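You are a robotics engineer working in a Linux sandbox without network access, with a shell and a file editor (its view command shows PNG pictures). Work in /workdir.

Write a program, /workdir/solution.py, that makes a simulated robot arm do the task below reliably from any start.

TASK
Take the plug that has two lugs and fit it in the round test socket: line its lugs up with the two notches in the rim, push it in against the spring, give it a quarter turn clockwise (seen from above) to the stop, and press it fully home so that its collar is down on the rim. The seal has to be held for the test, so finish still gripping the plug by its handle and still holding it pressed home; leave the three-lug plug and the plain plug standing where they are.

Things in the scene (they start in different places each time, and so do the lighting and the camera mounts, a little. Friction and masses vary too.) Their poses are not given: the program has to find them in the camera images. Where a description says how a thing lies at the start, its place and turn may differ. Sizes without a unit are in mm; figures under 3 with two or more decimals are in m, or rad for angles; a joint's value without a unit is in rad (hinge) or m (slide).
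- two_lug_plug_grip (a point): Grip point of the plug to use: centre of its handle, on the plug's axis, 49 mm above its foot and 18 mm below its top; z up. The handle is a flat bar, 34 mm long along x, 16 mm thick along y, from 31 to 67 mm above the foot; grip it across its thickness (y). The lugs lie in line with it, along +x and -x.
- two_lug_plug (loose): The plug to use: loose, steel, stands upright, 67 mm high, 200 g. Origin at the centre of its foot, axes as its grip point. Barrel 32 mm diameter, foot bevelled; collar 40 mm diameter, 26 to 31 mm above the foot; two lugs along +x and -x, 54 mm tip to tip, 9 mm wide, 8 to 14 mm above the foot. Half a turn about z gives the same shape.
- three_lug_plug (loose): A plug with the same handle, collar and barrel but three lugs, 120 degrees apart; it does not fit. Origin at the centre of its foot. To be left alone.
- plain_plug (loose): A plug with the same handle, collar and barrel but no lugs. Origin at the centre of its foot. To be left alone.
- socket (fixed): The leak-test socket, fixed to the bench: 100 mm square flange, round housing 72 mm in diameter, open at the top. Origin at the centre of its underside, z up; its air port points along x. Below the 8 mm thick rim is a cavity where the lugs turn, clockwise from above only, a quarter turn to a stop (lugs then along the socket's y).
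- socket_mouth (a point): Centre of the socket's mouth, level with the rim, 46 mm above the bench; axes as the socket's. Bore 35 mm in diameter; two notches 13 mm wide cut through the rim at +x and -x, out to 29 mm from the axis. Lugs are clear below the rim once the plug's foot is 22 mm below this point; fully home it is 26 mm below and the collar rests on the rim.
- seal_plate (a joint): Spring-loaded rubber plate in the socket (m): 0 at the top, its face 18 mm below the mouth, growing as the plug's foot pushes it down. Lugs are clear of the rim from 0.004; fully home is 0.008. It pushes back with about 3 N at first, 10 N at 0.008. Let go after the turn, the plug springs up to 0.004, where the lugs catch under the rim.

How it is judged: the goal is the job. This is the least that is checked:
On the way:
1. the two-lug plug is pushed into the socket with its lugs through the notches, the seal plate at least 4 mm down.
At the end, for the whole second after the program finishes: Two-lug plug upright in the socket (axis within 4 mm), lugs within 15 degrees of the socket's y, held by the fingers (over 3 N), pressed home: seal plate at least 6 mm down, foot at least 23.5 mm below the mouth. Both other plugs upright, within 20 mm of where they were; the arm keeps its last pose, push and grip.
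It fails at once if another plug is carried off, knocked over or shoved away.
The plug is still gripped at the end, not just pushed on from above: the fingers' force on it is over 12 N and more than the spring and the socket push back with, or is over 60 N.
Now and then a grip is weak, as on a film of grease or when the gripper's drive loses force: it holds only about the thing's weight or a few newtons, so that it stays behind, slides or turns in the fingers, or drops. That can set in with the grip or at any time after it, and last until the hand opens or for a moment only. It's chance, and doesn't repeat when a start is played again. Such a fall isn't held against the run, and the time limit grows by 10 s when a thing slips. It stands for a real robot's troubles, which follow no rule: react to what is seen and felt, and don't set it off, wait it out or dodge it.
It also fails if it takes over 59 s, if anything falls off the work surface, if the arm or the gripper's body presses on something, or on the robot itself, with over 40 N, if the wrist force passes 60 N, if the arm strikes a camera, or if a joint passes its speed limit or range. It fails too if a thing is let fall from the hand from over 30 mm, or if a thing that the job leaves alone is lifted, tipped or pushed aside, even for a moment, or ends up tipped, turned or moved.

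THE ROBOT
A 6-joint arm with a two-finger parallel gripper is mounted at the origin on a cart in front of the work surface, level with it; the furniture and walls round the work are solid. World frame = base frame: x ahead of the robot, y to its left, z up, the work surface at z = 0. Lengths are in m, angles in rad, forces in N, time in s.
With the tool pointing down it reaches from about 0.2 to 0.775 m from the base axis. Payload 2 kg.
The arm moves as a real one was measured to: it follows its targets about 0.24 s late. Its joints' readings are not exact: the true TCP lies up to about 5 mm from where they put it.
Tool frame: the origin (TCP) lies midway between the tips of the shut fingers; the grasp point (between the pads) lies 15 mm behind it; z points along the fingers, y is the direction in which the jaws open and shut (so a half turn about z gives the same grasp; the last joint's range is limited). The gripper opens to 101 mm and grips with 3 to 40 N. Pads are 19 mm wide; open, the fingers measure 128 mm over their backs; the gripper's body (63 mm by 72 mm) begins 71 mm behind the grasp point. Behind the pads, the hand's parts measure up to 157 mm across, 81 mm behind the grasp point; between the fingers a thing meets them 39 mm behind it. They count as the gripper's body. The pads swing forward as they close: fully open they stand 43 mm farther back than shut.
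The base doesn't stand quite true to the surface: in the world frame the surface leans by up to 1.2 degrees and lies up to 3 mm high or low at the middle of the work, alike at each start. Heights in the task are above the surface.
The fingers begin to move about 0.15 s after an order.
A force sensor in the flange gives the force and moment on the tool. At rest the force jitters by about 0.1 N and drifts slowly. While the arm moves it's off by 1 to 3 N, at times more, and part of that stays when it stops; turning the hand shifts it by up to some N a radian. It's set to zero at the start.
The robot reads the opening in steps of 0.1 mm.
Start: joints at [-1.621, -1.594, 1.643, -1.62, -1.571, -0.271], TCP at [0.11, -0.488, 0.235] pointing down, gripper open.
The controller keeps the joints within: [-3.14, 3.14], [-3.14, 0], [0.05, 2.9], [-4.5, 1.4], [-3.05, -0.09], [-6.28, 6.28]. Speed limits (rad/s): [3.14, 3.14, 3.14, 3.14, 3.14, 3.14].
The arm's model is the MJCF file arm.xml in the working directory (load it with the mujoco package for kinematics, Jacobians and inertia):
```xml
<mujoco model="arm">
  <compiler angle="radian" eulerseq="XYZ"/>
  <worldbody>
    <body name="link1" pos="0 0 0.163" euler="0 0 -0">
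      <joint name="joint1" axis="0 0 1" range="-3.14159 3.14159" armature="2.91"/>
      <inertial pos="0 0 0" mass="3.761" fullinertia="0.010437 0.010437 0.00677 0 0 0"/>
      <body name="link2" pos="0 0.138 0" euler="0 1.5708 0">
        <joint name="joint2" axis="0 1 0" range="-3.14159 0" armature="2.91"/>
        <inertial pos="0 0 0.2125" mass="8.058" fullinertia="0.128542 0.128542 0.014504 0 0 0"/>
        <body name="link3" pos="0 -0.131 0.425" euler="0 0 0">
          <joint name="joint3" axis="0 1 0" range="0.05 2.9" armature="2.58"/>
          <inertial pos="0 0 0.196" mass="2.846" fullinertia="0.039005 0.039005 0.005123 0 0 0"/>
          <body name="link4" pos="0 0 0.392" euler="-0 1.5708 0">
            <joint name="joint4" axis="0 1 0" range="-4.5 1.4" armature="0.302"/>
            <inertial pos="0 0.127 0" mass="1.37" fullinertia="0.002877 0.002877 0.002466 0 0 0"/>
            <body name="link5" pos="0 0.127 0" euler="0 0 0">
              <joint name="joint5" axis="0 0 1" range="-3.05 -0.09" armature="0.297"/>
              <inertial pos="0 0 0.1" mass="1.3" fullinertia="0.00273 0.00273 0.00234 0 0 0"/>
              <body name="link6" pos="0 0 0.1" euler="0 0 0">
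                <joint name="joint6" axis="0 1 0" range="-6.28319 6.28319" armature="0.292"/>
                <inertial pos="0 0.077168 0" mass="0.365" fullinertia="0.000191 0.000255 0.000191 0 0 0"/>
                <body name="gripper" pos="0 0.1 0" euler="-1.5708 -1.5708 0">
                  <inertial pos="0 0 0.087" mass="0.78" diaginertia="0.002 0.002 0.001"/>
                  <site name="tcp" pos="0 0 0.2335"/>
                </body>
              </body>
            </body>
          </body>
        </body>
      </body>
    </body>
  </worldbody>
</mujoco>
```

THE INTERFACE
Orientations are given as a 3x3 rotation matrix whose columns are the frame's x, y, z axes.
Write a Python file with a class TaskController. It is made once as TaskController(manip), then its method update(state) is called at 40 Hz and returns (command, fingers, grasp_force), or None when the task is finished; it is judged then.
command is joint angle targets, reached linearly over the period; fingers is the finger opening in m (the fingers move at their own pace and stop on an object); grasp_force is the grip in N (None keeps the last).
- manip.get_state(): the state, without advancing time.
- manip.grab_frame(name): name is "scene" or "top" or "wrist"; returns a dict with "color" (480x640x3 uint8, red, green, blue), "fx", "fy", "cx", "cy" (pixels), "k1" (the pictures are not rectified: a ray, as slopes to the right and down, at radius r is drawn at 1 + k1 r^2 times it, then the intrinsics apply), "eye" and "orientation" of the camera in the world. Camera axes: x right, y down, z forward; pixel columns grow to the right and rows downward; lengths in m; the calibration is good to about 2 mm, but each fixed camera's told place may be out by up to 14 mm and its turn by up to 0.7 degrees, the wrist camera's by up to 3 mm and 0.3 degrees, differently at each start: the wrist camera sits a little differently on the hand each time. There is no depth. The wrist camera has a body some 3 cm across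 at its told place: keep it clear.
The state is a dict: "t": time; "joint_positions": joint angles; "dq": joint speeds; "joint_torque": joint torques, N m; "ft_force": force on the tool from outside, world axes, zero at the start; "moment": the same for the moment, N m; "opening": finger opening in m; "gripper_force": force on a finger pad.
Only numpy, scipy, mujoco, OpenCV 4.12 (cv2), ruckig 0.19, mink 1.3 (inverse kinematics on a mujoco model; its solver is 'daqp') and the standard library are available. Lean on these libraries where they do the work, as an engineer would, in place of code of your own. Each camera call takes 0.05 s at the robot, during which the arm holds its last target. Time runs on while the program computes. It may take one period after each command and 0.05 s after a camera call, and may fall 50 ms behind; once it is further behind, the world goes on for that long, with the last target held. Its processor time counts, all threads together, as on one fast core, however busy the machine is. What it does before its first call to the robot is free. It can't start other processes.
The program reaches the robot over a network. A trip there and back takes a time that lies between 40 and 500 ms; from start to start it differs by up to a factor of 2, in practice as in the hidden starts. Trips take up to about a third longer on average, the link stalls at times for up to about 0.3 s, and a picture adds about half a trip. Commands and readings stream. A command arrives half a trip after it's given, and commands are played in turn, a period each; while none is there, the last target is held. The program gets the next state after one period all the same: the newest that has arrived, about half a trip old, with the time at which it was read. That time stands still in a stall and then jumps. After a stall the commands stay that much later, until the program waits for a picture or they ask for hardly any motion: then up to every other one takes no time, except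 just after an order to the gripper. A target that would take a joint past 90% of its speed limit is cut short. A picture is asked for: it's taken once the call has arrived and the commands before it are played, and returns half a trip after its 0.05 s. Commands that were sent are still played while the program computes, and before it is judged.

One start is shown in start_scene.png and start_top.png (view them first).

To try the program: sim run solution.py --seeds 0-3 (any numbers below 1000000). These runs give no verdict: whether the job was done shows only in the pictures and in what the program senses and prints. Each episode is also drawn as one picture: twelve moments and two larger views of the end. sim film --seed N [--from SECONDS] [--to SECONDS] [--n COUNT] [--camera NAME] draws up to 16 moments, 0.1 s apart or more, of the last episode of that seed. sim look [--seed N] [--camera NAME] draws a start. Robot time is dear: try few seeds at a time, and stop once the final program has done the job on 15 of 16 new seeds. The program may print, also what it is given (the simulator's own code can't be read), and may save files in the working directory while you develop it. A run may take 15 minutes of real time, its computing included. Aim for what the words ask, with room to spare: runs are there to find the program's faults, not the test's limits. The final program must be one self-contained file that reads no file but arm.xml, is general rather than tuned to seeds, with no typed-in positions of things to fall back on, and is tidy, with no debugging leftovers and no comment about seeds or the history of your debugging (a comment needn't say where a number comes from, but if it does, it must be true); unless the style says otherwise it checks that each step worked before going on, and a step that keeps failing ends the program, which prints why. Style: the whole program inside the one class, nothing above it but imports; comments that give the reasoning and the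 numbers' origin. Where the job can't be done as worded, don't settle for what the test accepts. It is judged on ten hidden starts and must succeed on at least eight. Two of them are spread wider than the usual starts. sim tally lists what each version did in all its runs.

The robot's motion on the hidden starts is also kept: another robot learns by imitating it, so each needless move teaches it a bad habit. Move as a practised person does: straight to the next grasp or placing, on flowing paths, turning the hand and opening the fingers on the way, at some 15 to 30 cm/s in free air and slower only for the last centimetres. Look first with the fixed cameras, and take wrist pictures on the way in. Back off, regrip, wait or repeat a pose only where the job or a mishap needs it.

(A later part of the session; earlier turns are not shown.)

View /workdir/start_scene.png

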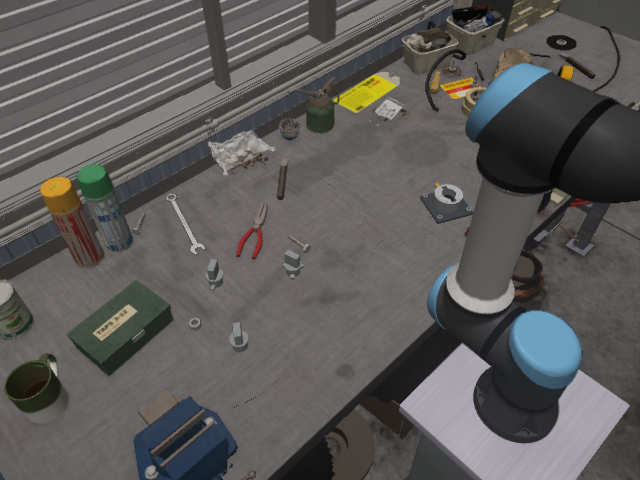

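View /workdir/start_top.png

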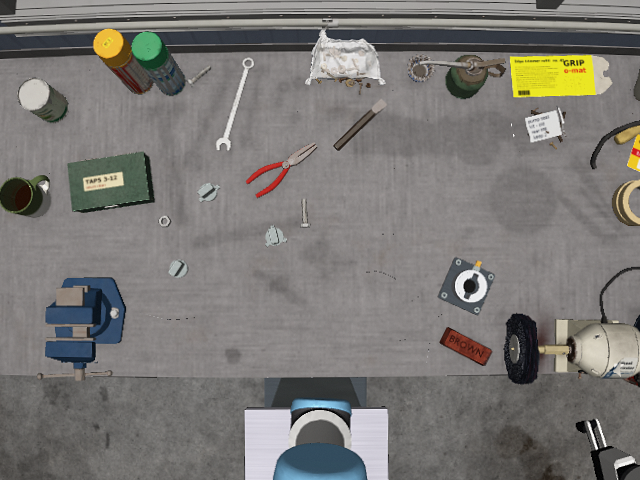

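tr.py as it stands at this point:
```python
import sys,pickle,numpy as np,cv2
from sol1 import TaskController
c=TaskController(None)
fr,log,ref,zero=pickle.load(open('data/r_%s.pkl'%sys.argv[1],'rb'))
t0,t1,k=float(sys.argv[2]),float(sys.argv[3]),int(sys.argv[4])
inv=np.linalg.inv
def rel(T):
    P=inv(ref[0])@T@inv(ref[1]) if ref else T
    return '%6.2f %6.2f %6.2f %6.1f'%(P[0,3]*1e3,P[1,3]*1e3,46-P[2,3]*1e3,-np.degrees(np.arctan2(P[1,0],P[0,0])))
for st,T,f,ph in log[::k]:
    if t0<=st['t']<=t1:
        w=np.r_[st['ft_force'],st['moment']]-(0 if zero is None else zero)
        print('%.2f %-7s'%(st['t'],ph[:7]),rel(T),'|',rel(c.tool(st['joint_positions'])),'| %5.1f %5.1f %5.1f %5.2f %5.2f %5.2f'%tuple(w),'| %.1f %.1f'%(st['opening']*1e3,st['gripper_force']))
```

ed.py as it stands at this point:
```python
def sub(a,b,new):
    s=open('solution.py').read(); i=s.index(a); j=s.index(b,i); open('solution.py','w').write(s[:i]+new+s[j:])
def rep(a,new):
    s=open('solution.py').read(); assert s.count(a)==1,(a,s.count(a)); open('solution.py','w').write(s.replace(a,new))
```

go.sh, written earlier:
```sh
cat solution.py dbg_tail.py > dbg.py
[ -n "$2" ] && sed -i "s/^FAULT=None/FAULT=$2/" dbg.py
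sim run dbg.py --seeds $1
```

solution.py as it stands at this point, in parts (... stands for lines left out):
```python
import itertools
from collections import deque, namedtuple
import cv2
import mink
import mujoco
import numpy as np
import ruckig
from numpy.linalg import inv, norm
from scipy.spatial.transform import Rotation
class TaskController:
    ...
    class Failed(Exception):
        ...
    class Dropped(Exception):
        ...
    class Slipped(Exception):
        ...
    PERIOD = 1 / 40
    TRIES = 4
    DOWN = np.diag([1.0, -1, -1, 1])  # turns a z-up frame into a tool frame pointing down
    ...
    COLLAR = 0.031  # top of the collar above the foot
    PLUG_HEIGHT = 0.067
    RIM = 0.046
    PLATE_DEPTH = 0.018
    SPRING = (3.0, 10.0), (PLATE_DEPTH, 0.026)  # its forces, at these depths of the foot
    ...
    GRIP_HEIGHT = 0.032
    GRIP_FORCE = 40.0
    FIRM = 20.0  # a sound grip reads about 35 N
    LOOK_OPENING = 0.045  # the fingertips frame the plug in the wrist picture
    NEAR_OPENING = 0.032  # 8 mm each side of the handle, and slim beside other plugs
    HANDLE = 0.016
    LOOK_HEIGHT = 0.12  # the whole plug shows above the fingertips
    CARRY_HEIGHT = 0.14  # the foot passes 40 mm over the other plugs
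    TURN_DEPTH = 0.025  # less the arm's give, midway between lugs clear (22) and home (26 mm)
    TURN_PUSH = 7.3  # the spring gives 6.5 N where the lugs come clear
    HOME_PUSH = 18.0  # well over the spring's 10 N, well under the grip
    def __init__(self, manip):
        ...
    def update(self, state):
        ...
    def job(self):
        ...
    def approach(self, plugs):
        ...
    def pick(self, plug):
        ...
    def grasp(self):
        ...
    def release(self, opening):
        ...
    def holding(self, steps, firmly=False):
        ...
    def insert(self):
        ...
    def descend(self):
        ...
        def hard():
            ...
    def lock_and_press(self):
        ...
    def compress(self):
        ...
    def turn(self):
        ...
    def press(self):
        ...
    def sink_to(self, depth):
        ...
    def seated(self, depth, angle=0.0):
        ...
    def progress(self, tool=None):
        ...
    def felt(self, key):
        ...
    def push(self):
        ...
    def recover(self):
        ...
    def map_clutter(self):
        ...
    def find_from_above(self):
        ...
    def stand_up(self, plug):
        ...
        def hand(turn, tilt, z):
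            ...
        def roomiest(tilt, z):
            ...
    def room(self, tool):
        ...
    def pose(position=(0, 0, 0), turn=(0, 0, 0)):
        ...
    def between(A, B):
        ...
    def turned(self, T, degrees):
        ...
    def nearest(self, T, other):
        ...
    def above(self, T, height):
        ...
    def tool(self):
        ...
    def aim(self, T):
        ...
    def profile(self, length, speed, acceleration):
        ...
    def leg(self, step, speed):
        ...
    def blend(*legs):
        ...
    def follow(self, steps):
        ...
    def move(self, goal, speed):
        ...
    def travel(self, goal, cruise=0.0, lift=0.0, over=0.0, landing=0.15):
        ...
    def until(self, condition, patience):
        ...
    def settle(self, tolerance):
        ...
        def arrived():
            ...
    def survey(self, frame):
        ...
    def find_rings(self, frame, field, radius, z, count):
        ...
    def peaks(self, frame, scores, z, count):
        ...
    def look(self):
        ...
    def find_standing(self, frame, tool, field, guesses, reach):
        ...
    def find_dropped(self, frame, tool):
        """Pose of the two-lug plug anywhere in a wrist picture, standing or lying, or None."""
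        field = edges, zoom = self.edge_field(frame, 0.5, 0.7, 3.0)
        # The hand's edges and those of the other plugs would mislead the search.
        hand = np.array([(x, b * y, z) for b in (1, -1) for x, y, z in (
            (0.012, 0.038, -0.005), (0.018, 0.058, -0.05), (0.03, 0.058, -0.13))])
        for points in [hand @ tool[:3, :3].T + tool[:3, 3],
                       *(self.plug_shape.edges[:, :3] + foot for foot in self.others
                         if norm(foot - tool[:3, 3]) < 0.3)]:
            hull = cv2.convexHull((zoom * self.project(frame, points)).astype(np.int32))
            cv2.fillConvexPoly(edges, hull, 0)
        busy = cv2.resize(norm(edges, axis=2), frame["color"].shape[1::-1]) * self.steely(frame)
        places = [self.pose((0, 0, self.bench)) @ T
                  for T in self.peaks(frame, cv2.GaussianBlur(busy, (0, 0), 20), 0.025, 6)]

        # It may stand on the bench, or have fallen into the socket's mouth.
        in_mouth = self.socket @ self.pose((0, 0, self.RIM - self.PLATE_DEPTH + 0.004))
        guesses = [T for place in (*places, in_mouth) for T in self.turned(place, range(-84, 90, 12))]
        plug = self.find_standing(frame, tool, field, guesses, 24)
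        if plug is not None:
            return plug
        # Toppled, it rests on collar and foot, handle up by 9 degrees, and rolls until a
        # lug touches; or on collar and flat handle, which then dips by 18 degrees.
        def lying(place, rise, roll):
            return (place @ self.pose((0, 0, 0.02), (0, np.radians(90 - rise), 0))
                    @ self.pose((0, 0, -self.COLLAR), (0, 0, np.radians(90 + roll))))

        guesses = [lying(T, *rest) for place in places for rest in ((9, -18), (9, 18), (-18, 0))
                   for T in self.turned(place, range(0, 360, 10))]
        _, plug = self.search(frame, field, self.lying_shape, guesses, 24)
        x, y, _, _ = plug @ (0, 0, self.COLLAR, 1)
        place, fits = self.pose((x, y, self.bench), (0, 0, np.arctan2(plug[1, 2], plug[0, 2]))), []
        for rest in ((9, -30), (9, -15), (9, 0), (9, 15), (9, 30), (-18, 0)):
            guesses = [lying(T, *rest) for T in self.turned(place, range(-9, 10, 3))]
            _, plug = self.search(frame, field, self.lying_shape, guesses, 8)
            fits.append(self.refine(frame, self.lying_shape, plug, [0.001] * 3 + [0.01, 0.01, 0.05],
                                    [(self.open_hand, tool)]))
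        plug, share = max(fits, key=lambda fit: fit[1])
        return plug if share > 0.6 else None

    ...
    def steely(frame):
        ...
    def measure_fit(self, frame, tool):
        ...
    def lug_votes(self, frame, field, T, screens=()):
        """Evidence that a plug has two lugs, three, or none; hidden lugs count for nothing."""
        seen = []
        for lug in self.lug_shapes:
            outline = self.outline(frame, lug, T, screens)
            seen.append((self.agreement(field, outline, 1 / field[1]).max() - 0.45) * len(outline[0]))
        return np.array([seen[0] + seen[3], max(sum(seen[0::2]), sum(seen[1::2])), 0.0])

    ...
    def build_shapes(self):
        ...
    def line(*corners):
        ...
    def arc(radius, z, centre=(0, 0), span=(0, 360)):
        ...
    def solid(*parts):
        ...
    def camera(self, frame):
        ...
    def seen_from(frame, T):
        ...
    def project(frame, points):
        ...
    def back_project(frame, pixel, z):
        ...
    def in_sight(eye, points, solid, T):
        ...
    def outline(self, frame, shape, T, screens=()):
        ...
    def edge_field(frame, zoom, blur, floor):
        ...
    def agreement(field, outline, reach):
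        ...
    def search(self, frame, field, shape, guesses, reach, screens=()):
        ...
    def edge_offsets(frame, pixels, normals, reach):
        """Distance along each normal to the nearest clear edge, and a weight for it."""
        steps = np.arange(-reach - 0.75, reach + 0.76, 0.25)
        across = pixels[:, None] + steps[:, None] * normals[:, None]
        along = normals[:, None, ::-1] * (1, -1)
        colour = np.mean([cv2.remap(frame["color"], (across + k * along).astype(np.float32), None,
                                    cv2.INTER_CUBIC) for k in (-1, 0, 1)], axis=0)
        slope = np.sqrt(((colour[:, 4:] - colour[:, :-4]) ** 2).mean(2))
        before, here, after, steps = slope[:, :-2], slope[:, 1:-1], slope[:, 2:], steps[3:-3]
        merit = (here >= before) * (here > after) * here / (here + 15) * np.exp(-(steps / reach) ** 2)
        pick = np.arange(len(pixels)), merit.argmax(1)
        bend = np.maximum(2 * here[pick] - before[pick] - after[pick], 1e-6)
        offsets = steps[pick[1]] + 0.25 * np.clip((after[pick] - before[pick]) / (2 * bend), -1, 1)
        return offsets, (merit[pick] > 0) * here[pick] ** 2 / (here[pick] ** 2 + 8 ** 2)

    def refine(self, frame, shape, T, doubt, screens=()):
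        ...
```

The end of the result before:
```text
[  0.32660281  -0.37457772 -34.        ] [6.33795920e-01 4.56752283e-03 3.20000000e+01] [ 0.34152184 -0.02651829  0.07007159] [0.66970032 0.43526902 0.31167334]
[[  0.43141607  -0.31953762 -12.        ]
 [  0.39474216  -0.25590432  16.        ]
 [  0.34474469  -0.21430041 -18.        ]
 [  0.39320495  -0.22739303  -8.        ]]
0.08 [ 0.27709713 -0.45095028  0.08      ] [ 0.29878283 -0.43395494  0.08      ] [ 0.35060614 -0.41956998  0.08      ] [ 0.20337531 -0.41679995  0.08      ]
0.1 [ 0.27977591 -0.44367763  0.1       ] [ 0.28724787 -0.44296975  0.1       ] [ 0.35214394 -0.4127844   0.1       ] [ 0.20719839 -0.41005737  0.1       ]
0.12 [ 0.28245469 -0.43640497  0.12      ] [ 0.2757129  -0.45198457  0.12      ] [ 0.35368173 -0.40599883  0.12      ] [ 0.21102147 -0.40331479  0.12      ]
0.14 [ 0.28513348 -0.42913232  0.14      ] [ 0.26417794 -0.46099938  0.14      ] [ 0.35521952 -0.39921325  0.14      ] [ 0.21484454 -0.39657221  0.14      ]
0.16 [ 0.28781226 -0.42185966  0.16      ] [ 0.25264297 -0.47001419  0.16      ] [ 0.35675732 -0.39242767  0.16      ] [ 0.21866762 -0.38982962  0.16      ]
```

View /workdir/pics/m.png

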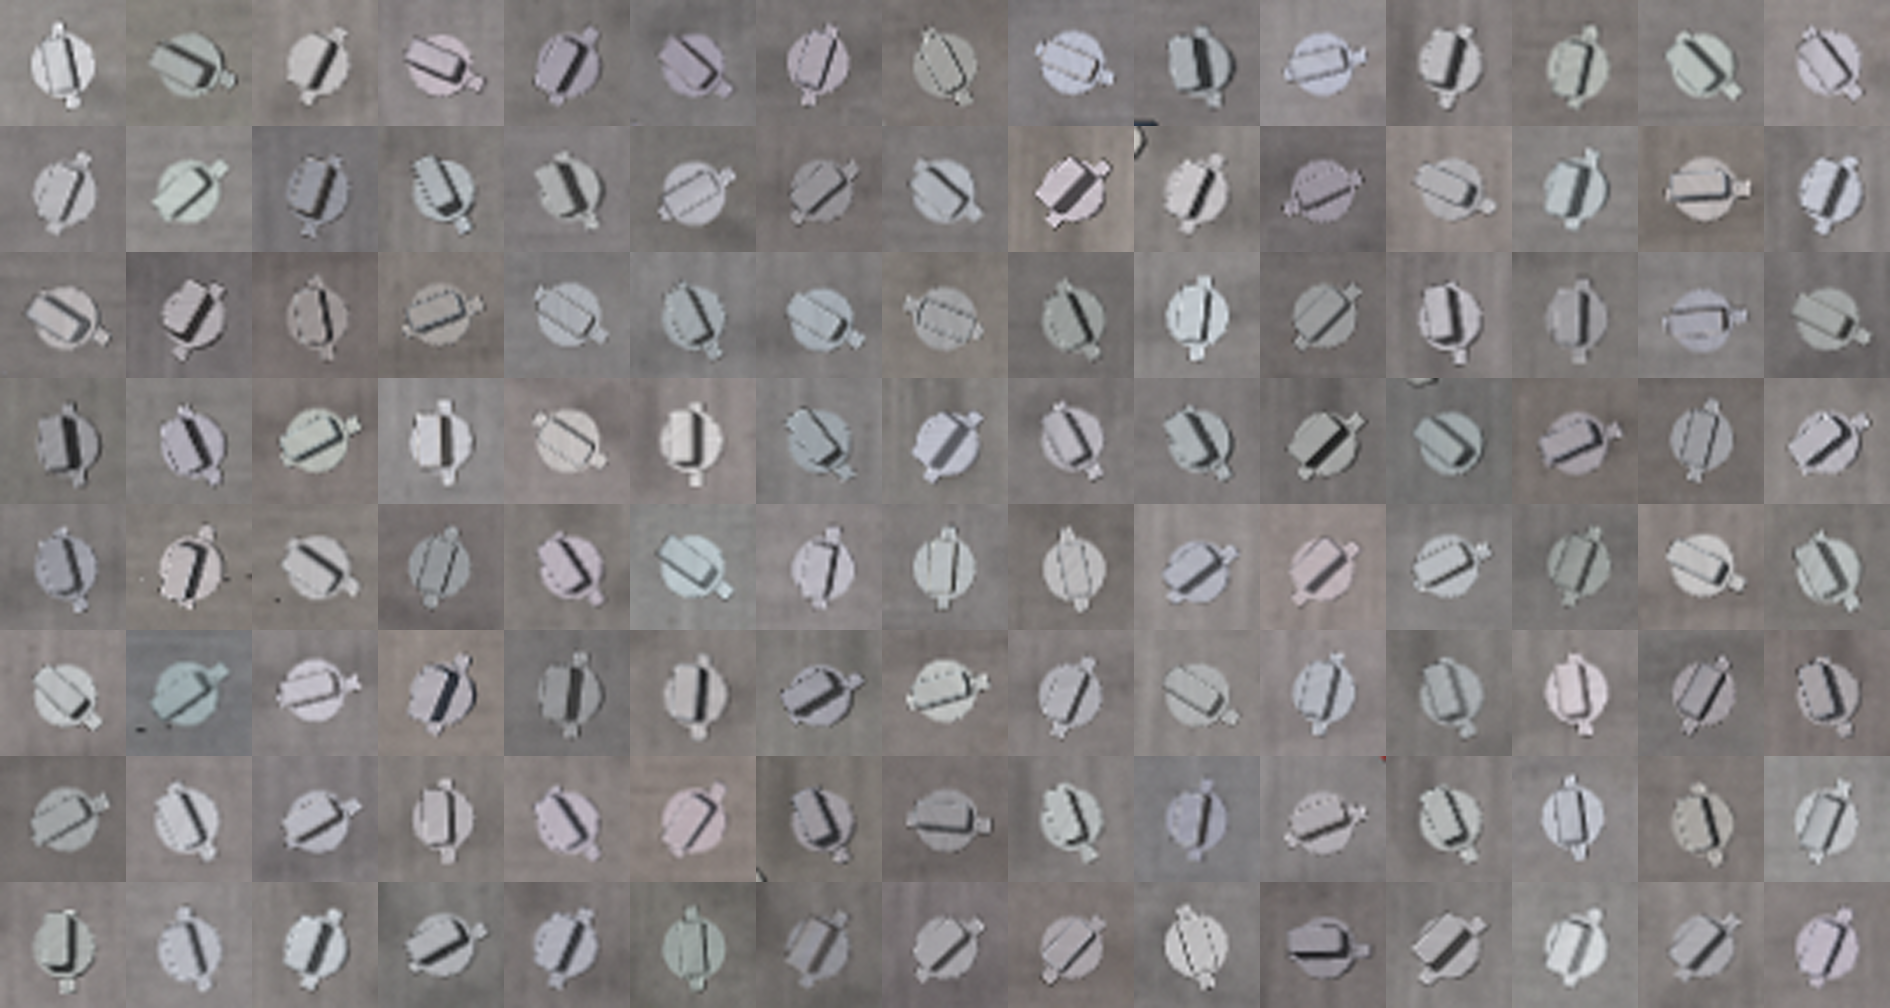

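```bash
cd /workdir; sed -i 's/FAULT\[2\]+14/FAULT[2]+FAULT[3]/' dbg_tail.py
cat >> dbg_tail.py <<'E'
if FAULT and FAULT[0]=='order':
    def _sv(s,f):
        a,b=_Base.survey(s,f); return a,b[::-1]
    TaskController.survey=_sv
E
(sh go.sh 17 "('drop','insert',0,22)"; sh go.sh 21 "('drop','descend',8,20)"; sh go.sh 25 "('order',)" ) | grep -v lying_shape
```

```text
seed 17: ran (24.18 s, 0.38 s of it while the program computed)
  peaks (forces smoothed over 0.04 s; joint_speed as a share of its limit): {'wrist_N': 15.25, 'joint_speed': 0.39}
  printed:
      4.5 fingertip_shape [1.9, 0.0, -0.8, -0.0, 0.1, 0.0] 1.00
      4.5 plug_shape [638.1, 215.1, 2.8, -20.9, -0.1, -0.0] 0.96
      votes [ 6.8 -5.5  0. ]
    The plug is not in the fingers: looking for it.
      8.6 plug_shape [638.1, 214.8, 2.3, -21.3, -0.0, -0.0] 0.98
      votes [ 7.5 -4.4  0. ]
      13.7 plug_shape [0.6, -0.1, -31.4, -0.3, -0.3, 0.2] 0.96
      13.7 plug_shape [0.5, -0.0, -32.0, -0.2, -0.3, 0.1] 0.93
      13.7 socket_shape [644.7, -262.5, 6.8, -9.6, -0.8, -0.7] 0.97
    Home: turned 92 degrees, pressing with 16 N, gripping with 39 N.
    approach@0.0 pick@4.5 grasp@6.1 insert@6.6 recover@7.5 release@8.2 pick@8.6 grasp@10.4 insert@10.8 descend@13.7 compress@17.4 turn@17.9 press@20.8
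    contact at 19.4 end depth 27.4 cmd 28.8; turn push 7.0..9.2; end Mz rel -0.02
    data/r_29333.pkl
seed 17 drawn, picture: /workdir/pics/film_20_17.png
1 run
seed 21: ran (16.32 s, 0.29 s of it while the program computed)
  peaks (forces smoothed over 0.04 s; joint_speed as a share of its limit): {'wrist_N': 18.36, 'joint_speed': 0.38}
  printed:
      4.3 fingertip_shape [0.8, 0.6, 0.3, -0.1, 0.1, 0.0] 1.00
      4.3 plug_shape [537.9, 146.0, 2.2, -47.8, -0.1, 0.1] 0.99
      votes [ 7.  -3.8  0. ]
      8.9 plug_shape [0.5, 0.0, -31.2, -0.2, -0.2, 0.1] 0.98
      8.9 plug_shape [0.2, 0.1, -32.0, -0.1, -0.2, -0.0] 0.99
      8.9 socket_shape [624.0, -146.5, 5.6, -28.6, -0.7, -0.2] 0.99
    Home: turned 92 degrees, pressing with 17 N, gripping with 39 N.
    approach@0.0 pick@4.3 grasp@6.0 insert@6.5 descend@8.9 compress@10.8 turn@10.9 press@13.8
    contact at 16.7 end depth 24.4 cmd 25.8; turn push 7.6..10.1; end Mz rel -0.20
    data/r_70493.pkl
seed 21 drawn, picture: /workdir/pics/film_21_21.png
1 run
seed 25: ran (24.05 s, 0.24 s of it while the program computed)
  peaks (forces smoothed over 0.04 s; joint_speed as a share of its limit): {'wrist_N': 16.14, 'joint_speed': 0.49}
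  printed:
      4.2 fingertip_shape [-1.4, -1.5, 0.5, -0.1, 0.1, 0.0] 1.00
      4.2 plug_shape [431.1, 268.5, 0.9, -6.3, -0.0, -0.0] 0.86
      votes [ -9.3 -18.9   0. ]
    That is not the two-lug plug: trying the next.
      5.9 plug_shape [605.0, 255.6, 3.2, 50.3, 0.1, 0.1] 0.92
      votes [ 8.8 16.5  0. ]
    That is not the two-lug plug: trying the next.
      8.5 plug_shape [551.2, 16.6, 3.3, -64.9, -0.1, -0.2] 0.99
      votes [ 7.8 -2.9  0. ]
      13.1 plug_shape [-0.3, 0.2, -32.2, -0.1, -0.1, 0.2] 0.88
      13.1 plug_shape [-0.1, 0.2, -32.0, -0.1, -0.1, 0.0] 0.89
      13.1 socket_shape [528.8, -322.5, 6.2, -9.5, -0.6, -1.0] 0.97
    Home: turned 92 degrees, pressing with 17 N, gripping with 38 N.
    approach@0.0 pick@8.5 grasp@10.2 insert@10.7 descend@13.1 compress@16.8 turn@16.9 press@19.8
    contact at 19.0 end depth 27.1 cmd 28.2; turn push 7.2..9.2; end Mz rel -0.01
    data/r_35756.pkl
seed 25 drawn, picture: /workdir/pics/film_22_25.png
1 run
```

```bash
cd /workdir; sh go.sh 13 "('drop','descend',4,32)" | grep -v lying_shape; awk 'length>100{print FILENAME": "FNR": "length}' solution.py; sed -n 1,400p solution.py
```

```text
seed 13: ran (16.18 s, 0.35 s of it while the program computed)
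  peaks (forces smoothed over 0.04 s; joint_speed as a share of its limit): {'wrist_N': 25.03, 'joint_speed': 0.39}
  printed:
      4.4 fingertip_shape [0.1, 2.0, -0.4, -0.0, 0.1, 0.0] 1.00
      4.4 plug_shape [446.1, 294.6, 2.2, 42.0, -0.1, -0.2] 0.93
      votes [9.1 0.5 0. ]
      9.4 plug_shape [0.5, -0.3, -31.2, -0.1, -0.3, 0.2] 0.88
      9.4 plug_shape [0.3, -0.2, -32.0, -0.1, -0.4, 0.0] 0.87
      9.4 socket_shape [545.5, -210.6, 4.9, -16.8, -0.7, -0.4] 1.00
    Home: turned 88 degrees, pressing with 18 N, gripping with 38 N.
    approach@0.0 pick@4.4 grasp@5.9 insert@6.4 descend@9.4 compress@11.4 turn@11.5 press@13.7
    contact at 20.6 end depth 26.3 cmd 27.7; turn push 15.6..23.2; end Mz rel -0.19
    data/r_37744.pkl
seed 13 drawn, picture: /workdir/pics/film_23_13.png
1 run
solution.py: 620: 102
solution.py: 683: 102
solution.py: 871: 102
import itertools
from collections import deque, namedtuple

import cv2
import mink
import mujoco
import numpy as np
import ruckig
from numpy.linalg import inv, norm
from scipy.spatial.transform import Rotation


class TaskController:
    """Fits the two-lug plug in the test socket, locks it and holds it pressed home.

    The top camera finds things to some 30 mm. The bore leaves 1.5 mm a side, so the
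    wrist camera measures twice on the way in: above the plug, and above the socket with
    the held plug in the same picture, where the errors of arm and camera cancel. The
    steel can have the bench's colour, so things are found by their edges. Depth, the
    stop and the final press go by feel. The job is a generator that yields once a period.

    Poses are 4x4 matrices. Units are m, s, N and rad unless a comment says otherwise.
    """

    class Failed(Exception):
        """The job cannot go on."""

    class Dropped(Exception):
        """The plug has left the fingers."""

    class Slipped(Exception):
        """The plug is between the fingers, but they no longer hold it firmly."""

    # edges: rows of point and tangent; solid: what hides edges from the camera;
    # limbs: rows of radius and height on round sides, whose outline depends on the view.
    Shape = namedtuple("Shape", "edges solid limbs", defaults=[()])

    PERIOD = 1 / 40
    TRIES = 4
    DOWN = np.diag([1.0, -1, -1, 1])  # turns a z-up frame into a tool frame pointing down

    # From the task's description.
    COLLAR = 0.031  # top of the collar above the foot
    PLUG_HEIGHT = 0.067
    RIM = 0.046
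    PLATE_DEPTH = 0.018
    SPRING = (3.0, 10.0), (PLATE_DEPTH, 0.026)  # its forces, at these depths of the foot

    # The fingertips end just above the collar: the pads lie wholly on the handle, and
    # the spring can push the plug only a little way up between them.
    GRIP_HEIGHT = 0.032
    GRIP_FORCE = 40.0
    FIRM = 20.0  # a sound grip reads about 35 N
    LOOK_OPENING = 0.045  # the fingertips frame the plug in the wrist picture
    NEAR_OPENING = 0.032  # 8 mm each side of the handle, and slim beside other plugs
    HANDLE = 0.016
    LOOK_HEIGHT = 0.12  # the whole plug shows above the fingertips
    CARRY_HEIGHT = 0.14  # the foot passes 40 mm over the other plugs

    TURN_DEPTH = 0.025  # less the arm's give, midway between lugs clear (22) and home (26 mm)
    TURN_PUSH = 7.3  # the spring gives 6.5 N where the lugs come clear
    HOME_PUSH = 18.0  # well over the spring's 10 N, well under the grip

    def __init__(self, manip):
        cv2.setNumThreads(1)
        self.manip = manip
        model = mujoco.MjModel.from_xml_path("arm.xml")
        self.ordered, self.measured = mink.Configuration(model), mink.Configuration(model)
        self.tcp_task = mink.FrameTask("tcp", "site", position_cost=1.0, orientation_cost=1.0)
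        self.limits = [mink.ConfigurationLimit(model)]
        self.build_shapes()
        self.recent = deque(maxlen=5)
        self.fingers = 0.101
        self.steps = self.job()

    def update(self, state):
        self.state = state
        self.recent.append(state)
        try:
            next(self.steps)
        except StopIteration:
            return None
        except self.Failed as reason:
            print(f"Giving up: {reason}.")
            return None
        return self.ordered.q, self.fingers, self.GRIP_FORCE

    # ------------------------------------------------------------------ the job

    def job(self):
        self.ordered.update(np.array(self.state["joint_positions"]))
        self.start = self.target = self.tool()
        self.overview = self.manip.grab_frame("top")
        self.socket, plugs = self.survey(self.overview)
        # Taken at rest, this tells how the camera is said to sit on the hand, so that
        # later pictures tell where the hand was at their own instant.
        frame = self.manip.grab_frame("wrist")
        self.told_mount, self.mount = inv(self.start) @ self.camera(frame), None

        plug = yield from self.approach(plugs)
        for _ in range(self.TRIES):
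            try:
                yield from self.pick(plug)
                yield from self.holding(self.insert())
                yield from self.lock_and_press()
                return
            except self.Dropped:
                print("The plug is not in the fingers: looking for it.")
            plug = yield from self.recover()
        raise self.Failed("the plug keeps leaving the fingers")

    def approach(self, plugs):
        """Go above the likeliest plug and return its pose, once its lugs are confirmed."""
        for rough in plugs:
            # Of the two equal grasps, the one with the camera on the side away from the arm.
            goal = self.above(self.nearest(rough, np.eye(4)), self.LOOK_HEIGHT)
            for _ in self.travel(goal):
                if norm(self.between(self.target, goal)[:3]) < 0.3:
                    self.fingers = self.LOOK_OPENING
                yield
            frame, tool = yield from self.look()
            field = self.edge_field(frame, 0.5, 0.7, 3.0)
            plug = self.find_standing(frame, tool, field, self.turned(rough, range(-18, 19, 6)), 56)
            if plug is not None:
                # The top camera is out by much the same all over the bench.
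                error = self.pose(plug[:3, 3] - rough[:3, 3])
                self.socket = error @ self.socket
                self.others = [(error @ other)[:3, 3] for other in plugs if other is not rough]
                self.bench = plug[2, 3]
                return plug
            print("That is not the two-lug plug: trying the next.")
        raise self.Failed("no plug with two lugs was found")

    def pick(self, plug):
        self.fingers = self.NEAR_OPENING
        goal = self.above(self.nearest(plug, self.target), self.GRIP_HEIGHT)
        yield from self.travel(goal, over=plug[2, 3] + self.PLUG_HEIGHT, landing=0.1)
        yield from self.settle(0.006)  # the arm covers the rest before the fingers start
        yield from self.grasp()

    def grasp(self):
        """Shut the fingers; a grip that stays weak is let go and taken afresh."""
        opening = self.fingers
        for _ in range(self.TRIES):
            self.fingers = 0.0
            firm = self.until(lambda: self.felt("gripper_force") > self.FIRM, 1.5)
            yield from self.holding(firm)
            if self.felt("gripper_force") > self.FIRM:
                return
            print("The grip is weak: gripping again.")
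            yield from self.release(opening)
        raise self.Failed("the gripper gives no firm grip")

    def release(self, opening):
        self.fingers = opening
        if not (yield from self.until(lambda: abs(self.state["opening"] - opening) < 0.002, 3)):
            raise self.Failed("the fingers do not open")

    def holding(self, steps, firmly=False):
        """Run the steps while watching the grip."""
        for _ in steps:
            if self.state["opening"] < self.HANDLE - 0.005:
                raise self.Dropped
            # A handle that turns between the pads wedges them apart.
            if firmly and (self.felt("gripper_force") < self.FIRM
                           or self.felt("opening") > self.HANDLE + 0.002):
                raise self.Slipped("the grip has gone slack")
            yield

    def insert(self):
        """Carry the plug to the socket and pass its lugs through the notches."""
        self.socket = self.nearest(self.socket, self.target)
        for _ in range(self.TRIES):
            yield from self.travel(self.above(self.socket, self.CARRY_HEIGHT),
                                   lift=self.bench + self.PLUG_HEIGHT + self.GRIP_HEIGHT)
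            if not self.measure_fit(*(yield from self.look())):
                print("The plug and the socket are not both seen clearly: looking again.")
                continue
            if (yield from self.descend()):
                return
            print("The plug met something hard: backing off to measure again.")
            self.aim(self.pose((0, 0, 0.003)) @ self.tool())
        raise self.Failed("the plug does not go into the socket")

    def descend(self):
        """Lower the plug on to the spring; False if it meets something hard instead."""
        brisk = self.travel(self.seated(-0.003), over=self.seated(-0.010)[2, 3], landing=0.1)
        # Contact is felt about 0.5 s after it is ordered. At this speed the orders are
        # then 6 mm ahead, still within the spring's 8 mm of travel.
        gentle = self.move(self.seated(self.TURN_DEPTH), 0.012)
        # The force sensor's offset wanders, so its zero is taken on the way down.
        free = deque([self.felt("ft_force")[2]], maxlen=40)
        self.depth, self.angle = self.TURN_DEPTH, 0.0
        for _ in itertools.chain(brisk, gentle):
            free.append(self.state["ft_force"][2])
            self.zero, depth = np.median(free), self.progress()[0]
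            if self.push() > 2.2 and -0.006 < depth < self.PLATE_DEPTH:
                self.depth = depth + 0.0065  # early: the plug may have slid down the pads
                self.aim(self.seated(self.depth))
                break
            yield

        def hard():
            return self.push() > 12 and self.progress()[0] < self.depth - 0.003
        yield from self.until(lambda: hard() or self.progress()[0] > self.depth - 0.002, 1.5)
        return not hard()

    def lock_and_press(self):
        for _ in range(self.TRIES):
            try:
                for step in (self.compress, self.turn, self.press):
                    yield from self.holding(step(), firmly=True)
                print(f"Home: turned {self.progress()[1]:.0f} degrees, pressing with "
                      f"{self.push():.0f} N, gripping with {self.felt('gripper_force'):.0f} N.")
                return
            except self.Slipped as reason:
                print(f"Gripping again, as {reason}.")
            self.aim(self.tool())
            yield from self.release(self.NEAR_OPENING)
            # The socket keeps the plug while the hand is open. Barely turned, it springs
            # back up the notches; otherwise its lugs catch under the rim, 22 mm deep.
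            angle = min(self.progress(self.target)[1], 88.0)
            self.depth, self.angle = (self.PLATE_DEPTH, 0.0) if angle < 12 else (0.022, angle)
            self.grip = self.above(np.eye(4), self.GRIP_HEIGHT)
            yield from self.move(self.seated(self.depth, self.angle), 0.1)
            yield from self.settle(0.002)
            yield from self.grasp()
        raise self.Failed("the plug cannot be turned and pressed home")

    def compress(self):
        """Go on down until the spring's force shows that the lugs are below the rim."""
        while self.push() < self.TURN_PUSH:
            yield from self.sink_to(self.depth + 0.003 * self.PERIOD)
        # The spring gauges the true depth, which shows a slide since the last picture.
        slide = np.interp(self.push(), *self.SPRING) - self.progress()[0]
        if slide > 0.0025:
            self.grip, self.depth = self.pose((0, 0, slide)) @ self.grip, self.depth + slide

    def turn(self):
        """Turn clockwise, briskly to 88 degrees and then gently until the stop is felt."""
        brisk = self.angle + self.profile(88.0 - self.angle, 70.0, 140.0)
        gentle = np.arange(0, 11, 4.5 * self.PERIOD)
        moments = deque([self.felt("moment")[2]], maxlen=20)  # its offset shifts with the turn
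        for self.angle in self.blend((0, brisk), (max(len(brisk) - 20, 0), gentle)):
            self.aim(self.seated(self.depth, self.angle))
            yield
            moments.append(self.state["moment"][2])
            resistance, angle = moments[-1] - np.median(moments), self.progress()[1]
            if angle > 85 and resistance > 0.15:
                # Wrist and pads are wound up by about a degree by now. Left so, friction
                # on the stop would take the press and pass for the collar landing.
                self.angle = angle - 1.3
                return
            if resistance > 0.5:
                raise self.Slipped("the turn is blocked short of the stop")
            if self.push() < 4.0:
                raise self.Slipped("the spring has pushed the plug up")
        raise self.Slipped("no stop was felt")

    def press(self):
        """Press until the rim steadily carries what the spring cannot account for."""
        # The arm gives 0.04 to 0.08 mm per N, depending on its reach; the spring has just
        # shown how much. Leading the arm by the give that belongs to the wanted push lands
        # the collar without overshoot, where feedback on the late force readings would ring.
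        depth = self.progress()[0]
        give = np.clip((self.depth - depth) / self.push(), 0.00004, 0.00008)
        lead, steady = give * self.HOME_PUSH, 0
        halfway = depth + (self.SPRING[1][1] - np.interp(self.push(), *self.SPRING)) / 2
        for time in np.arange(0, 8, self.PERIOD):
            lack = self.HOME_PUSH - self.push()
            if time > 1.5:
                lead += 0.6 * give * lack * self.PERIOD
            yield from self.sink_to(max(self.progress()[0], halfway) + lead)
            steady = steady + 1 if abs(lack) < 3 else 0
            if steady * self.PERIOD > 0.4 and time > 1.0:
                if self.progress()[0] < 0.023:
                    raise self.Slipped("the plug sticks short of home")
                return
        raise self.Slipped("the press does not hold")

    def sink_to(self, depth):
        if depth > 0.033:  # past home, even with the arm's give and the fingertips on the collar
            raise self.Slipped("the plug slides in the fingers")
        self.depth = depth
        self.aim(self.seated(depth, self.angle))
        yield

    def seated(self, depth, angle=0.0):
        """Tool pose with the foot this far below the mouth, turned clockwise by degrees."""
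        turn = (0, 0, -np.radians(angle))
        return self.socket @ self.pose((0, 0, self.RIM - depth), turn) @ self.grip

    def progress(self, tool=None):
        """The inverse of seated(), by default for where the arm is now."""
        plug = inv(self.socket) @ (self.tool() if tool is None else tool) @ inv(self.grip)
        return self.RIM - plug[2, 3], -np.degrees(np.arctan2(plug[1, 0], plug[0, 0]))

    def felt(self, key):
        return np.median([state[key] for state in self.recent], axis=0)

    def push(self):
        return self.felt("ft_force")[2] - self.zero

    # ------------------------------------------------------------------ after a drop

    def recover(self):
        """Find the plug, stand it up if it lies, and return its pose."""
        place, self.clear_bench = self.tool()[:2, 3], self.map_clutter()
        for _ in range(2 * self.TRIES):
            self.fingers = max(self.fingers, self.LOOK_OPENING)
            heading = np.arctan2(self.target[1, 0], self.target[0, 0])
            # The hand keeps a little behind the place, so that it hides less round it.
            spot = self.pose((*place, self.bench), (0, 0, heading)) @ self.pose((-0.02, 0, 0))
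            yield from self.travel(self.above(spot, self.CARRY_HEIGHT), lift=self.bench + 0.09)
            yield from self.release(self.LOOK_OPENING)
            plug = self.find_dropped(*(yield from self.look()))
            if plug is None:
                place = yield from self.find_from_above()
                continue
            looked_at, place = place, (plug @ (0, 0, self.COLLAR, 1))[:2]
            if norm(place - looked_at) > 0.05:
                continue  # seen only from the side, and perhaps still rolling
            if plug[2, 2] > 0.9:
                return plug
            try:
                yield from self.stand_up(plug)
            except self.Dropped:
                print("The plug slipped while being stood up.")
        raise self.Failed("the dropped plug cannot be found and stood up")

    def map_clutter(self):
        """Distance from bulky things on the bench, for each pixel of the first top picture."""
        colours = cv2.GaussianBlur(self.overview["color"], (0, 0), 1.5)
        bench = np.median(colours[::8, ::8], axis=(0, 1))
        things = (np.abs(colours / bench - 1).max(2) > 0.3).astype(np.uint8)
        pixel = self.overview["eye"][2] / self.overview["fx"]
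        socket = self.project(self.overview, self.socket[None, :3, 3])[0]
        cv2.circle(things, socket.astype(int).tolist(), round(0.09 / pixel), 0, -1)
        # What is narrower than 50 mm is a plug or a hand tool lying flat.
        _, labels = cv2.connectedComponents(things)
        bulky = labels[cv2.erode(things, np.ones([round(0.05 / pixel)] * 2)) > 0]
        free = np.isin(labels, bulky, invert=True).astype(np.uint8)
        return pixel * cv2.distanceTransform(free, cv2.DIST_L2, 5)

    def find_from_above(self):
        """Clear the top camera's view and return where the bench has changed most."""
        yield from self.travel(self.start)
        yield from self.settle(0.005)
        frame = self.manip.grab_frame("top")
        # Only new edges count, so that the plug's old place does not.
        now, before = (norm(self.edge_field(f, 1, 0.7, 6.0)[0], axis=2)
                       for f in (frame, self.overview))
        new = cv2.blur(np.maximum(now - cv2.dilate(before, np.ones((3, 3))), 0), (25, 25))
        places = self.peaks(frame, new, 0.02, 1)
        if not places:
            raise self.Failed("the dropped plug is nowhere within reach")
        return places[0][:2, 3]

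    def stand_up(self, plug):
        """Take a lying plug by its collar, where it balances, and set it on its foot.

        The hand shares the quarter turn: it leans towards the handle to grip and the
        other way to set down. With no room for that, it only turns the plug on the bench.
        """
        collar, axis = (plug @ (0, 0, self.COLLAR, 1))[:3], plug[:3, 2]
        heading, lean = np.arctan2(axis[1], axis[0]), np.arccos(axis[2]) / 2

        def hand(turn, tilt, z):
            # The camera is on the foot's side; the collar is 13 mm behind the TCP.
            return (self.pose((*collar[:2], z), (0, 0, heading + np.pi + turn))
                    @ self.pose(turn=(0, -tilt, 0)) @ self.DOWN @ self.pose((0, 0, 0.013)))

        def roomiest(tilt, z):
            turns = np.radians(np.arange(-165, 166, 15))
            return max(turns, key=lambda a: min(self.room(hand(a, tilt, z)), 0.04) - 0.003 * abs(a))

        if self.room(hand(0, lean, collar[2])) > 0.01:
            z = self.bench + self.COLLAR + 0.002
            take, put = hand(0, lean, collar[2]), hand(roomiest(-lean, z), -lean, z)
        else:
            z = collar[2] + 0.002
            take, put = hand(0, 0, collar[2]), hand(roomiest(lean, z), 0, z)
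        if min(self.room(take), self.room(put)) < 0:
            raise self.Failed("the dropped plug lies where the hand has no room")

        self.fingers = opening = 0.06  # 10 mm each side of the collar
        yield from self.travel(take, over=self.bench + 0.1, landing=0.08)
        yield from self.settle(0.003)
        yield from self.grasp()
        high = self.bench + 0.09
        yield from self.holding(self.travel(put, high + 0.02, high, high, landing=0.08))
        yield from self.settle(0.002)
        yield from self.release(opening)

    def room(self, tool):
        """Least gap from the hand to the things round it and to the ends of its reach."""
        # Spheres round the fingers, their links, the gripper's body, the camera and the wrist.
        sides = [(0.036, -0.022, 0.014), (0.04, -0.055, 0.02), (0.04, -0.096, 0.03)]
        spheres = np.array([(0, b * y, z, r) for y, z, r in sides for b in (1, -1)] + [
            (0, 0, -0.12, 0.048), (0, 0, -0.19, 0.048), (*self.mount[:3, 3], 0.026),
```

```bash
cd /workdir; python tr.py 37744 9.4 20 5
```

View /workdir/pics/film_23_13.png

```text
9.42 descend   4.70  -2.61 -36.52   -0.7 |   1.28   4.11 -36.44   -1.5 |   1.8  -3.2  -3.0 -0.12 -0.03  0.07 | 15.1 35.2
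9.78 descend   2.59  -1.54 -33.05   -0.3 |   4.35  -2.22 -36.29   -0.7 |   1.9  -3.0  -2.5 -0.02  0.01  0.07 | 15.1 35.2
9.90 descend   0.45  -0.41 -21.70   -0.0 |   4.45  -2.43 -36.26   -0.7 |   2.2  -2.9  -2.6 -0.02 -0.02  0.06 | 15.1 35.2
10.03 descend   0.31  -0.28  -9.21    0.0 |   3.73  -2.05 -34.72   -0.5 |   1.6  -3.3  -0.5 -0.02  0.01  0.08 | 16.4 0.0
10.16 descend   0.17  -0.16   3.29    0.0 |   2.20  -1.26 -28.31   -0.3 |   2.0  -3.0  -0.7  0.01  0.03  0.07 | 19.1 0.0
10.28 descend   0.05  -0.05  15.11    0.0 |   1.21  -0.72 -18.37   -0.1 |   1.2  -3.1   0.4  0.01  0.02  0.06 | 19.1 0.0
10.40 descend   0.00  -0.00  19.67    0.0 |   0.75  -0.44  -7.62   -0.0 |   1.4  -3.2   0.1  0.01  0.03  0.08 | 19.1 0.0
10.53 descend  -0.00  -0.00  20.12    0.0 |   0.38  -0.22   4.88   -0.0 |   1.2  -3.2   0.2  0.01  0.03  0.08 | 19.1 0.0
10.63 descend  -0.00   0.00  21.61    0.0 |   0.12  -0.09  12.05   -0.0 |   2.1  -3.7  -0.9  0.01  0.01  0.07 | 19.1 0.0
10.78 descend  -0.00  -0.00  23.11    0.0 |   0.03  -0.02  17.41   -0.0 |   1.7  -3.2  -1.0  0.01  0.02  0.07 | 19.1 0.0
10.88 descend  -0.00   0.00  24.61    0.0 |   0.07   0.17  19.26   -0.0 |   1.9  -1.5   1.5  0.48 -0.01  0.06 | 14.1 36.1
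11.03 descend  -0.00   0.00  27.77   -0.0 |   0.16   0.17  21.27   -0.0 |   1.4  -1.2   3.3  0.59  0.10  0.07 | 14.1 36.3
11.16 descend  -0.00   0.00  27.77   -0.0 |   0.21   0.18  22.59   -0.0 |   1.2  -1.2   4.3  0.68  0.17  0.07 | 14.1 36.4
11.28 descend  -0.00   0.00  27.77   -0.0 |   0.28   0.17  23.82   -0.0 |   0.9  -0.7   5.9  0.76  0.27  0.06 | 14.1 36.6
11.41 descend  -0.00   0.00  27.77   -0.0 |   0.31   0.17  25.68   -0.0 |   0.9  -0.7   7.1  0.83  0.32  0.07 | 14.1 36.8
11.53 turn     -0.00   0.00  27.92    0.1 |   0.62   0.23  26.05   -0.0 |  -2.4   2.3  18.1  1.78  1.31  0.05 | 14.1 38.2
11.62 turn     -0.00  -0.00  27.92    1.3 |   0.73   0.23  26.10   -0.0 |  -3.4   3.1  20.5  2.01  1.61  0.05 | 14.1 38.5
11.78 turn     -0.00   0.00  27.92    4.6 |   0.81   0.24  26.16    0.0 |  -4.1   3.7  23.2  2.23  1.87  0.06 | 14.1 38.8
11.91 turn     -0.00   0.00  27.92   10.2 |   0.90   0.27  26.20    0.3 |  -3.0   3.4  22.4  2.12  1.59  0.09 | 14.1 38.7
12.01 turn     -0.00   0.00  27.92   17.8 |   1.07   0.17  26.22    1.2 |  -1.2   2.0  20.2  1.55  0.96  0.13 | 14.1 38.5
12.15 turn     -0.00  -0.00  27.92   26.5 |   1.37  -0.10  26.22    4.3 |   0.8  -0.5  17.6  0.59  0.07  0.13 | 14.1 38.1
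12.28 turn     -0.00  -0.00  27.92   35.3 |   1.55  -0.36  26.21    9.5 |   2.2  -2.5  16.7 -0.12 -0.27  0.12 | 14.1 37.9
12.40 turn     -0.00  -0.00  27.92   44.0 |   1.54  -0.47  26.24   15.8 |   1.5  -2.1  17.0 -0.18 -0.13  0.13 | 14.1 37.9
12.53 turn     -0.00   0.00  27.92   52.8 |   1.46  -0.50  26.25   23.6 |   1.2  -1.9  17.0 -0.15  0.10  0.10 | 14.1 38.0
12.66 turn     -0.00   0.00  27.92   61.5 |   1.44  -0.58  26.25   32.6 |   0.2  -1.8  17.5 -0.22  0.20  0.11 | 14.1 38.0
12.78 turn     -0.00   0.00  27.92   70.2 |   1.35  -0.51  26.26   41.2 |  -0.3   0.1  17.7  0.05  0.47  0.11 | 14.1 38.1
12.90 turn     -0.00  -0.00  27.92   78.0 |   1.30  -0.51  26.26   49.4 |  -1.0   0.2  17.8  0.02  0.60  0.09 | 14.1 38.1
13.03 turn     -0.00   0.00  27.92   84.1 |   1.26  -0.47  26.25   58.7 |  -1.7   0.7  19.3  0.22  0.82  0.10 | 14.1 38.2
13.15 turn     -0.00   0.00  27.92   88.0 |   1.20  -0.41  26.26   66.6 |  -2.1   1.9  18.8  0.46  0.97  0.09 | 14.1 38.3
13.28 turn     -0.00   0.00  27.92   89.7 |   1.18  -0.43  26.26   74.4 |  -1.8   2.7  19.1  0.40  0.97  0.08 | 14.1 38.3
13.40 turn     -0.00   0.00  27.92   90.4 |   1.16  -0.38  26.26   80.8 |  -2.0   2.8  19.6  0.57  1.13  0.09 | 14.1 38.3
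13.51 turn     -0.00   0.00  27.92   90.9 |   1.12  -0.36  26.26   84.9 |  -2.3   3.1  19.8  0.66  1.20  0.09 | 14.1 38.4
13.51 turn     -0.00  -0.00  27.92   91.5 |   1.12  -0.36  26.26   84.9 |  -2.3   3.1  19.8  0.66  1.20  0.09 | 14.1 38.4
13.78 press    -0.00   0.00  27.73   87.7 |   0.94  -0.37  26.29   89.5 |  -3.6   4.3  21.0  0.79  1.89  0.30 | 14.1 38.6
13.88 press    -0.00   0.00  27.74   87.7 |   0.84  -0.38  26.30   90.1 |  -4.7   4.6  21.7  0.89  2.20  0.32 | 14.1 38.7
14.03 press    -0.00  -0.00  27.75   87.7 |   0.73  -0.38  26.31   90.7 |  -5.6   4.8  22.2  1.03  2.53  0.35 | 14.1 38.8
14.16 press    -0.00  -0.00  27.74   87.7 |   0.68  -0.36  26.30   90.3 |  -5.1   5.1  21.5  1.06  2.46  0.12 | 14.1 38.6
14.28 press    -0.00   0.00  27.72   87.7 |   0.79  -0.37  26.28   89.0 |  -3.4   4.1  19.7  0.86  1.83 -0.10 | 14.1 38.4
14.40 press    -0.00   0.00  27.72   87.7 |   0.85  -0.35  26.26   88.2 |  -2.8   4.2  18.9  0.78  1.63 -0.09 | 14.1 38.3
14.53 press    -0.00   0.00  27.72   87.7 |   0.87  -0.34  26.26   87.9 |  -2.3   4.4  18.1  0.75  1.54 -0.10 | 14.1 38.2
14.66 press    -0.00   0.00  27.72   87.7 |   0.87  -0.33  26.25   87.7 |  -2.3   4.1  17.8  0.74  1.50 -0.12 | 14.1 38.2
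14.78 press    -0.00   0.00  27.72   87.7 |   0.87  -0.33  26.25   87.7 |  -2.2   4.0  17.8  0.74  1.49 -0.10 | 14.1 38.2
```

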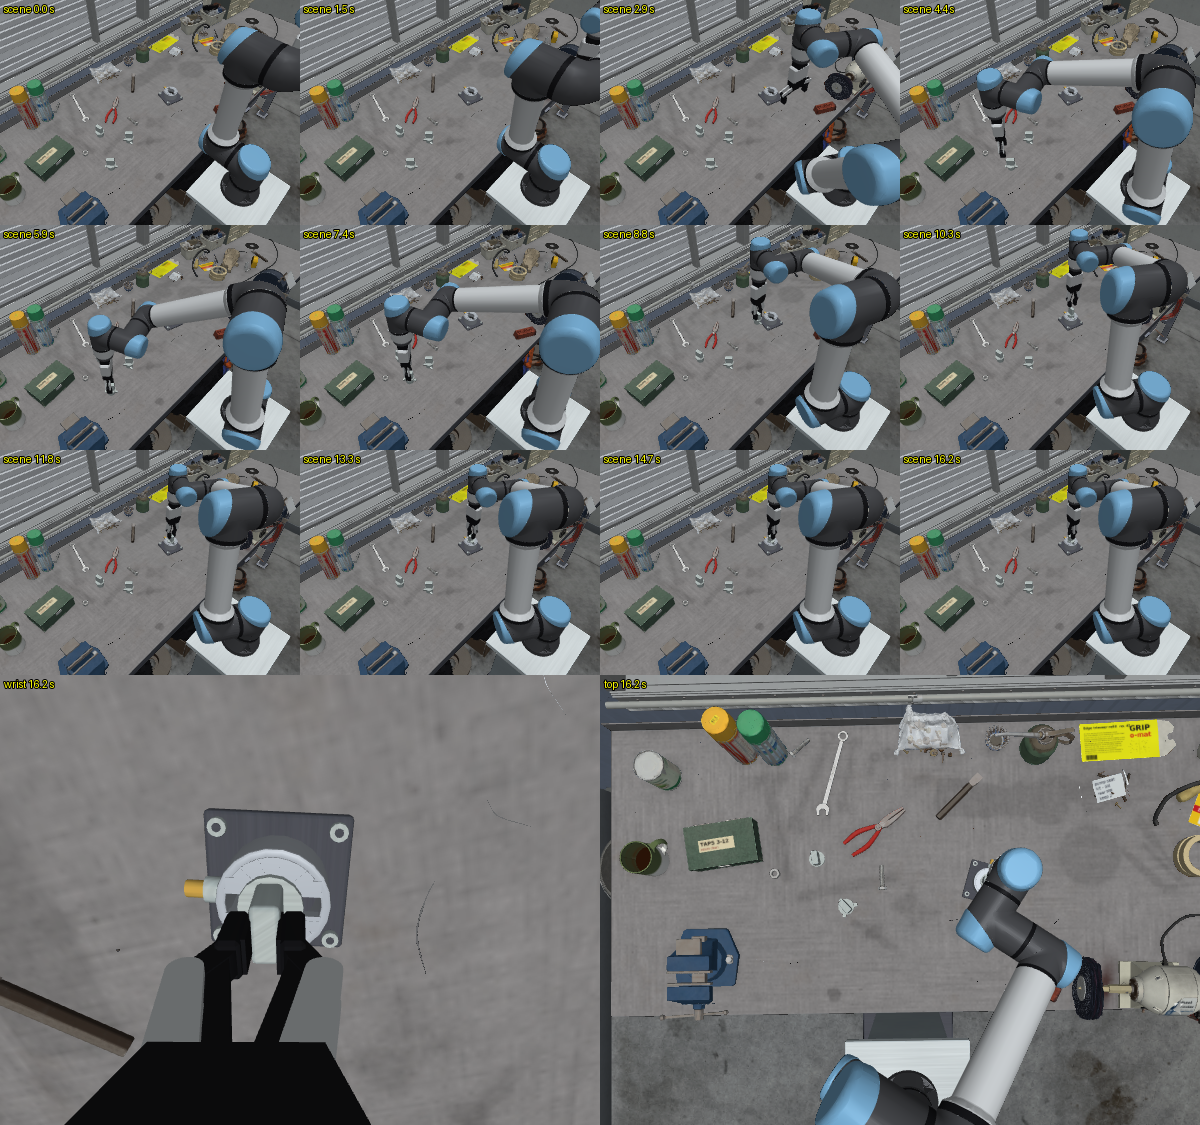

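```bash
cd /workdir; python - <<'E'
from ed import *
rep("self.depth = depth + 0.0065 ","self.depth = depth + 0.006 ")
rep("by its collar, where it balances, and set it on its foot.","by its collar, near its centre of mass, and set it on its foot.")
rep("        guesses = [T for place in (*places, in_mouth) for T in self.turned(place, range(-84, 90, 12))]","        guesses = [T for place in (*places, in_mouth)\n                   for T in self.turned(place, range(-84, 90, 12))]")
rep("            seen.append((self.agreement(field, outline, 1 / field[1]).max() - 0.45) * len(outline[0]))","            score = self.agreement(field, outline, 1 / field[1]).max()\n            seen.append((score - 0.45) * len(outline[0]))  # bare bench scores less, a lug more")
rep("        merit = (here >= before) * (here > after) * here / (here + 15) * np.exp(-(steps / reach) ** 2)","        crest = (here >= before) & (here > after)\n        merit = crest * here / (here + 15) * np.exp(-(steps / reach) ** 2)")
rep('''                print(f"Home: turned {self.progress()[1]:.0f} degrees, pressing with "
                      f"{self.push():.0f} N, gripping with {self.felt('gripper_force'):.0f} N.")
''','''                depth, angle = self.progress()
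                print(f"Home: {1000 * depth:.1f} mm deep, turned {angle:.0f} degrees, pressed with "
                      f"{self.push():.0f} N, gripped with {self.felt('gripper_force'):.0f} N.")
''')
E
sh go.sh 13 "('drop','insert',102,15)" | grep -v lying_shape
```

```text
seed 13: ran (28.12 s, 0.37 s of it while the program computed)
  peaks (forces smoothed over 0.04 s; joint_speed as a share of its limit): {'wrist_N': 16.25, 'joint_speed': 0.39}
  printed:
      4.4 fingertip_shape [0.1, 2.0, -0.4, -0.0, 0.1, 0.0] 1.00
      4.4 plug_shape [446.1, 294.6, 2.2, 42.0, -0.1, -0.2] 0.94
      votes [9.1 0.5 0. ]
      9.5 plug_shape [11.2, -0.9, -50.4, -0.2, -0.4, -7.5] 0.32
      9.5 socket_shape [545.5, -210.7, 5.0, -16.8, -0.7, -0.4] 1.00
    The plug and the socket are not both seen clearly: looking again.
      9.8 plug_shape [14.8, -1.8, -52.5, -0.4, 0.0, -12.5] 0.41
      9.8 socket_shape [545.5, -210.7, 4.9, -16.8, -0.8, -0.4] 1.00
    The plug and the socket are not both seen clearly: looking again.
    The plug is not in the fingers: looking for it.
      10.6 plug_shape [545.8, -210.8, 32.2, -14.4, -0.1, -0.1] 0.92
      votes [8.2 0.8 0. ]
      13.7 plug_shape [0.8, -0.1, -30.9, -0.1, -0.2, 0.1] 0.87
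      13.7 plug_shape [0.4, -0.0, -32.0, -0.1, -0.3, -0.1] 0.86
      13.7 socket_shape [545.5, -210.6, 4.9, -16.8, -0.7, -0.4] 1.00
    Gripping again, as the grip has gone slack.
    Home: 25.7 mm deep, turned 91 degrees, pressed with 17 N, gripped with 35 N.
    approach@0.0 pick@4.4 grasp@5.9 insert@6.4 recover@9.8 release@10.5 pick@10.6 grasp@12.1 insert@12.6 descend@13.7 compress@17.4 turn@17.5 press@20.4 release@21.2 grasp@22.5 compress@23.0 turn@24.2 press@25.7
    contact at 18.2 end depth 25.7 cmd 26.7; turn push 7.4..9.8; end Mz rel -0.16
    data/r_37744.pkl
seed 13 drawn, picture: /workdir/pics/film_24_13.png
1 run
```

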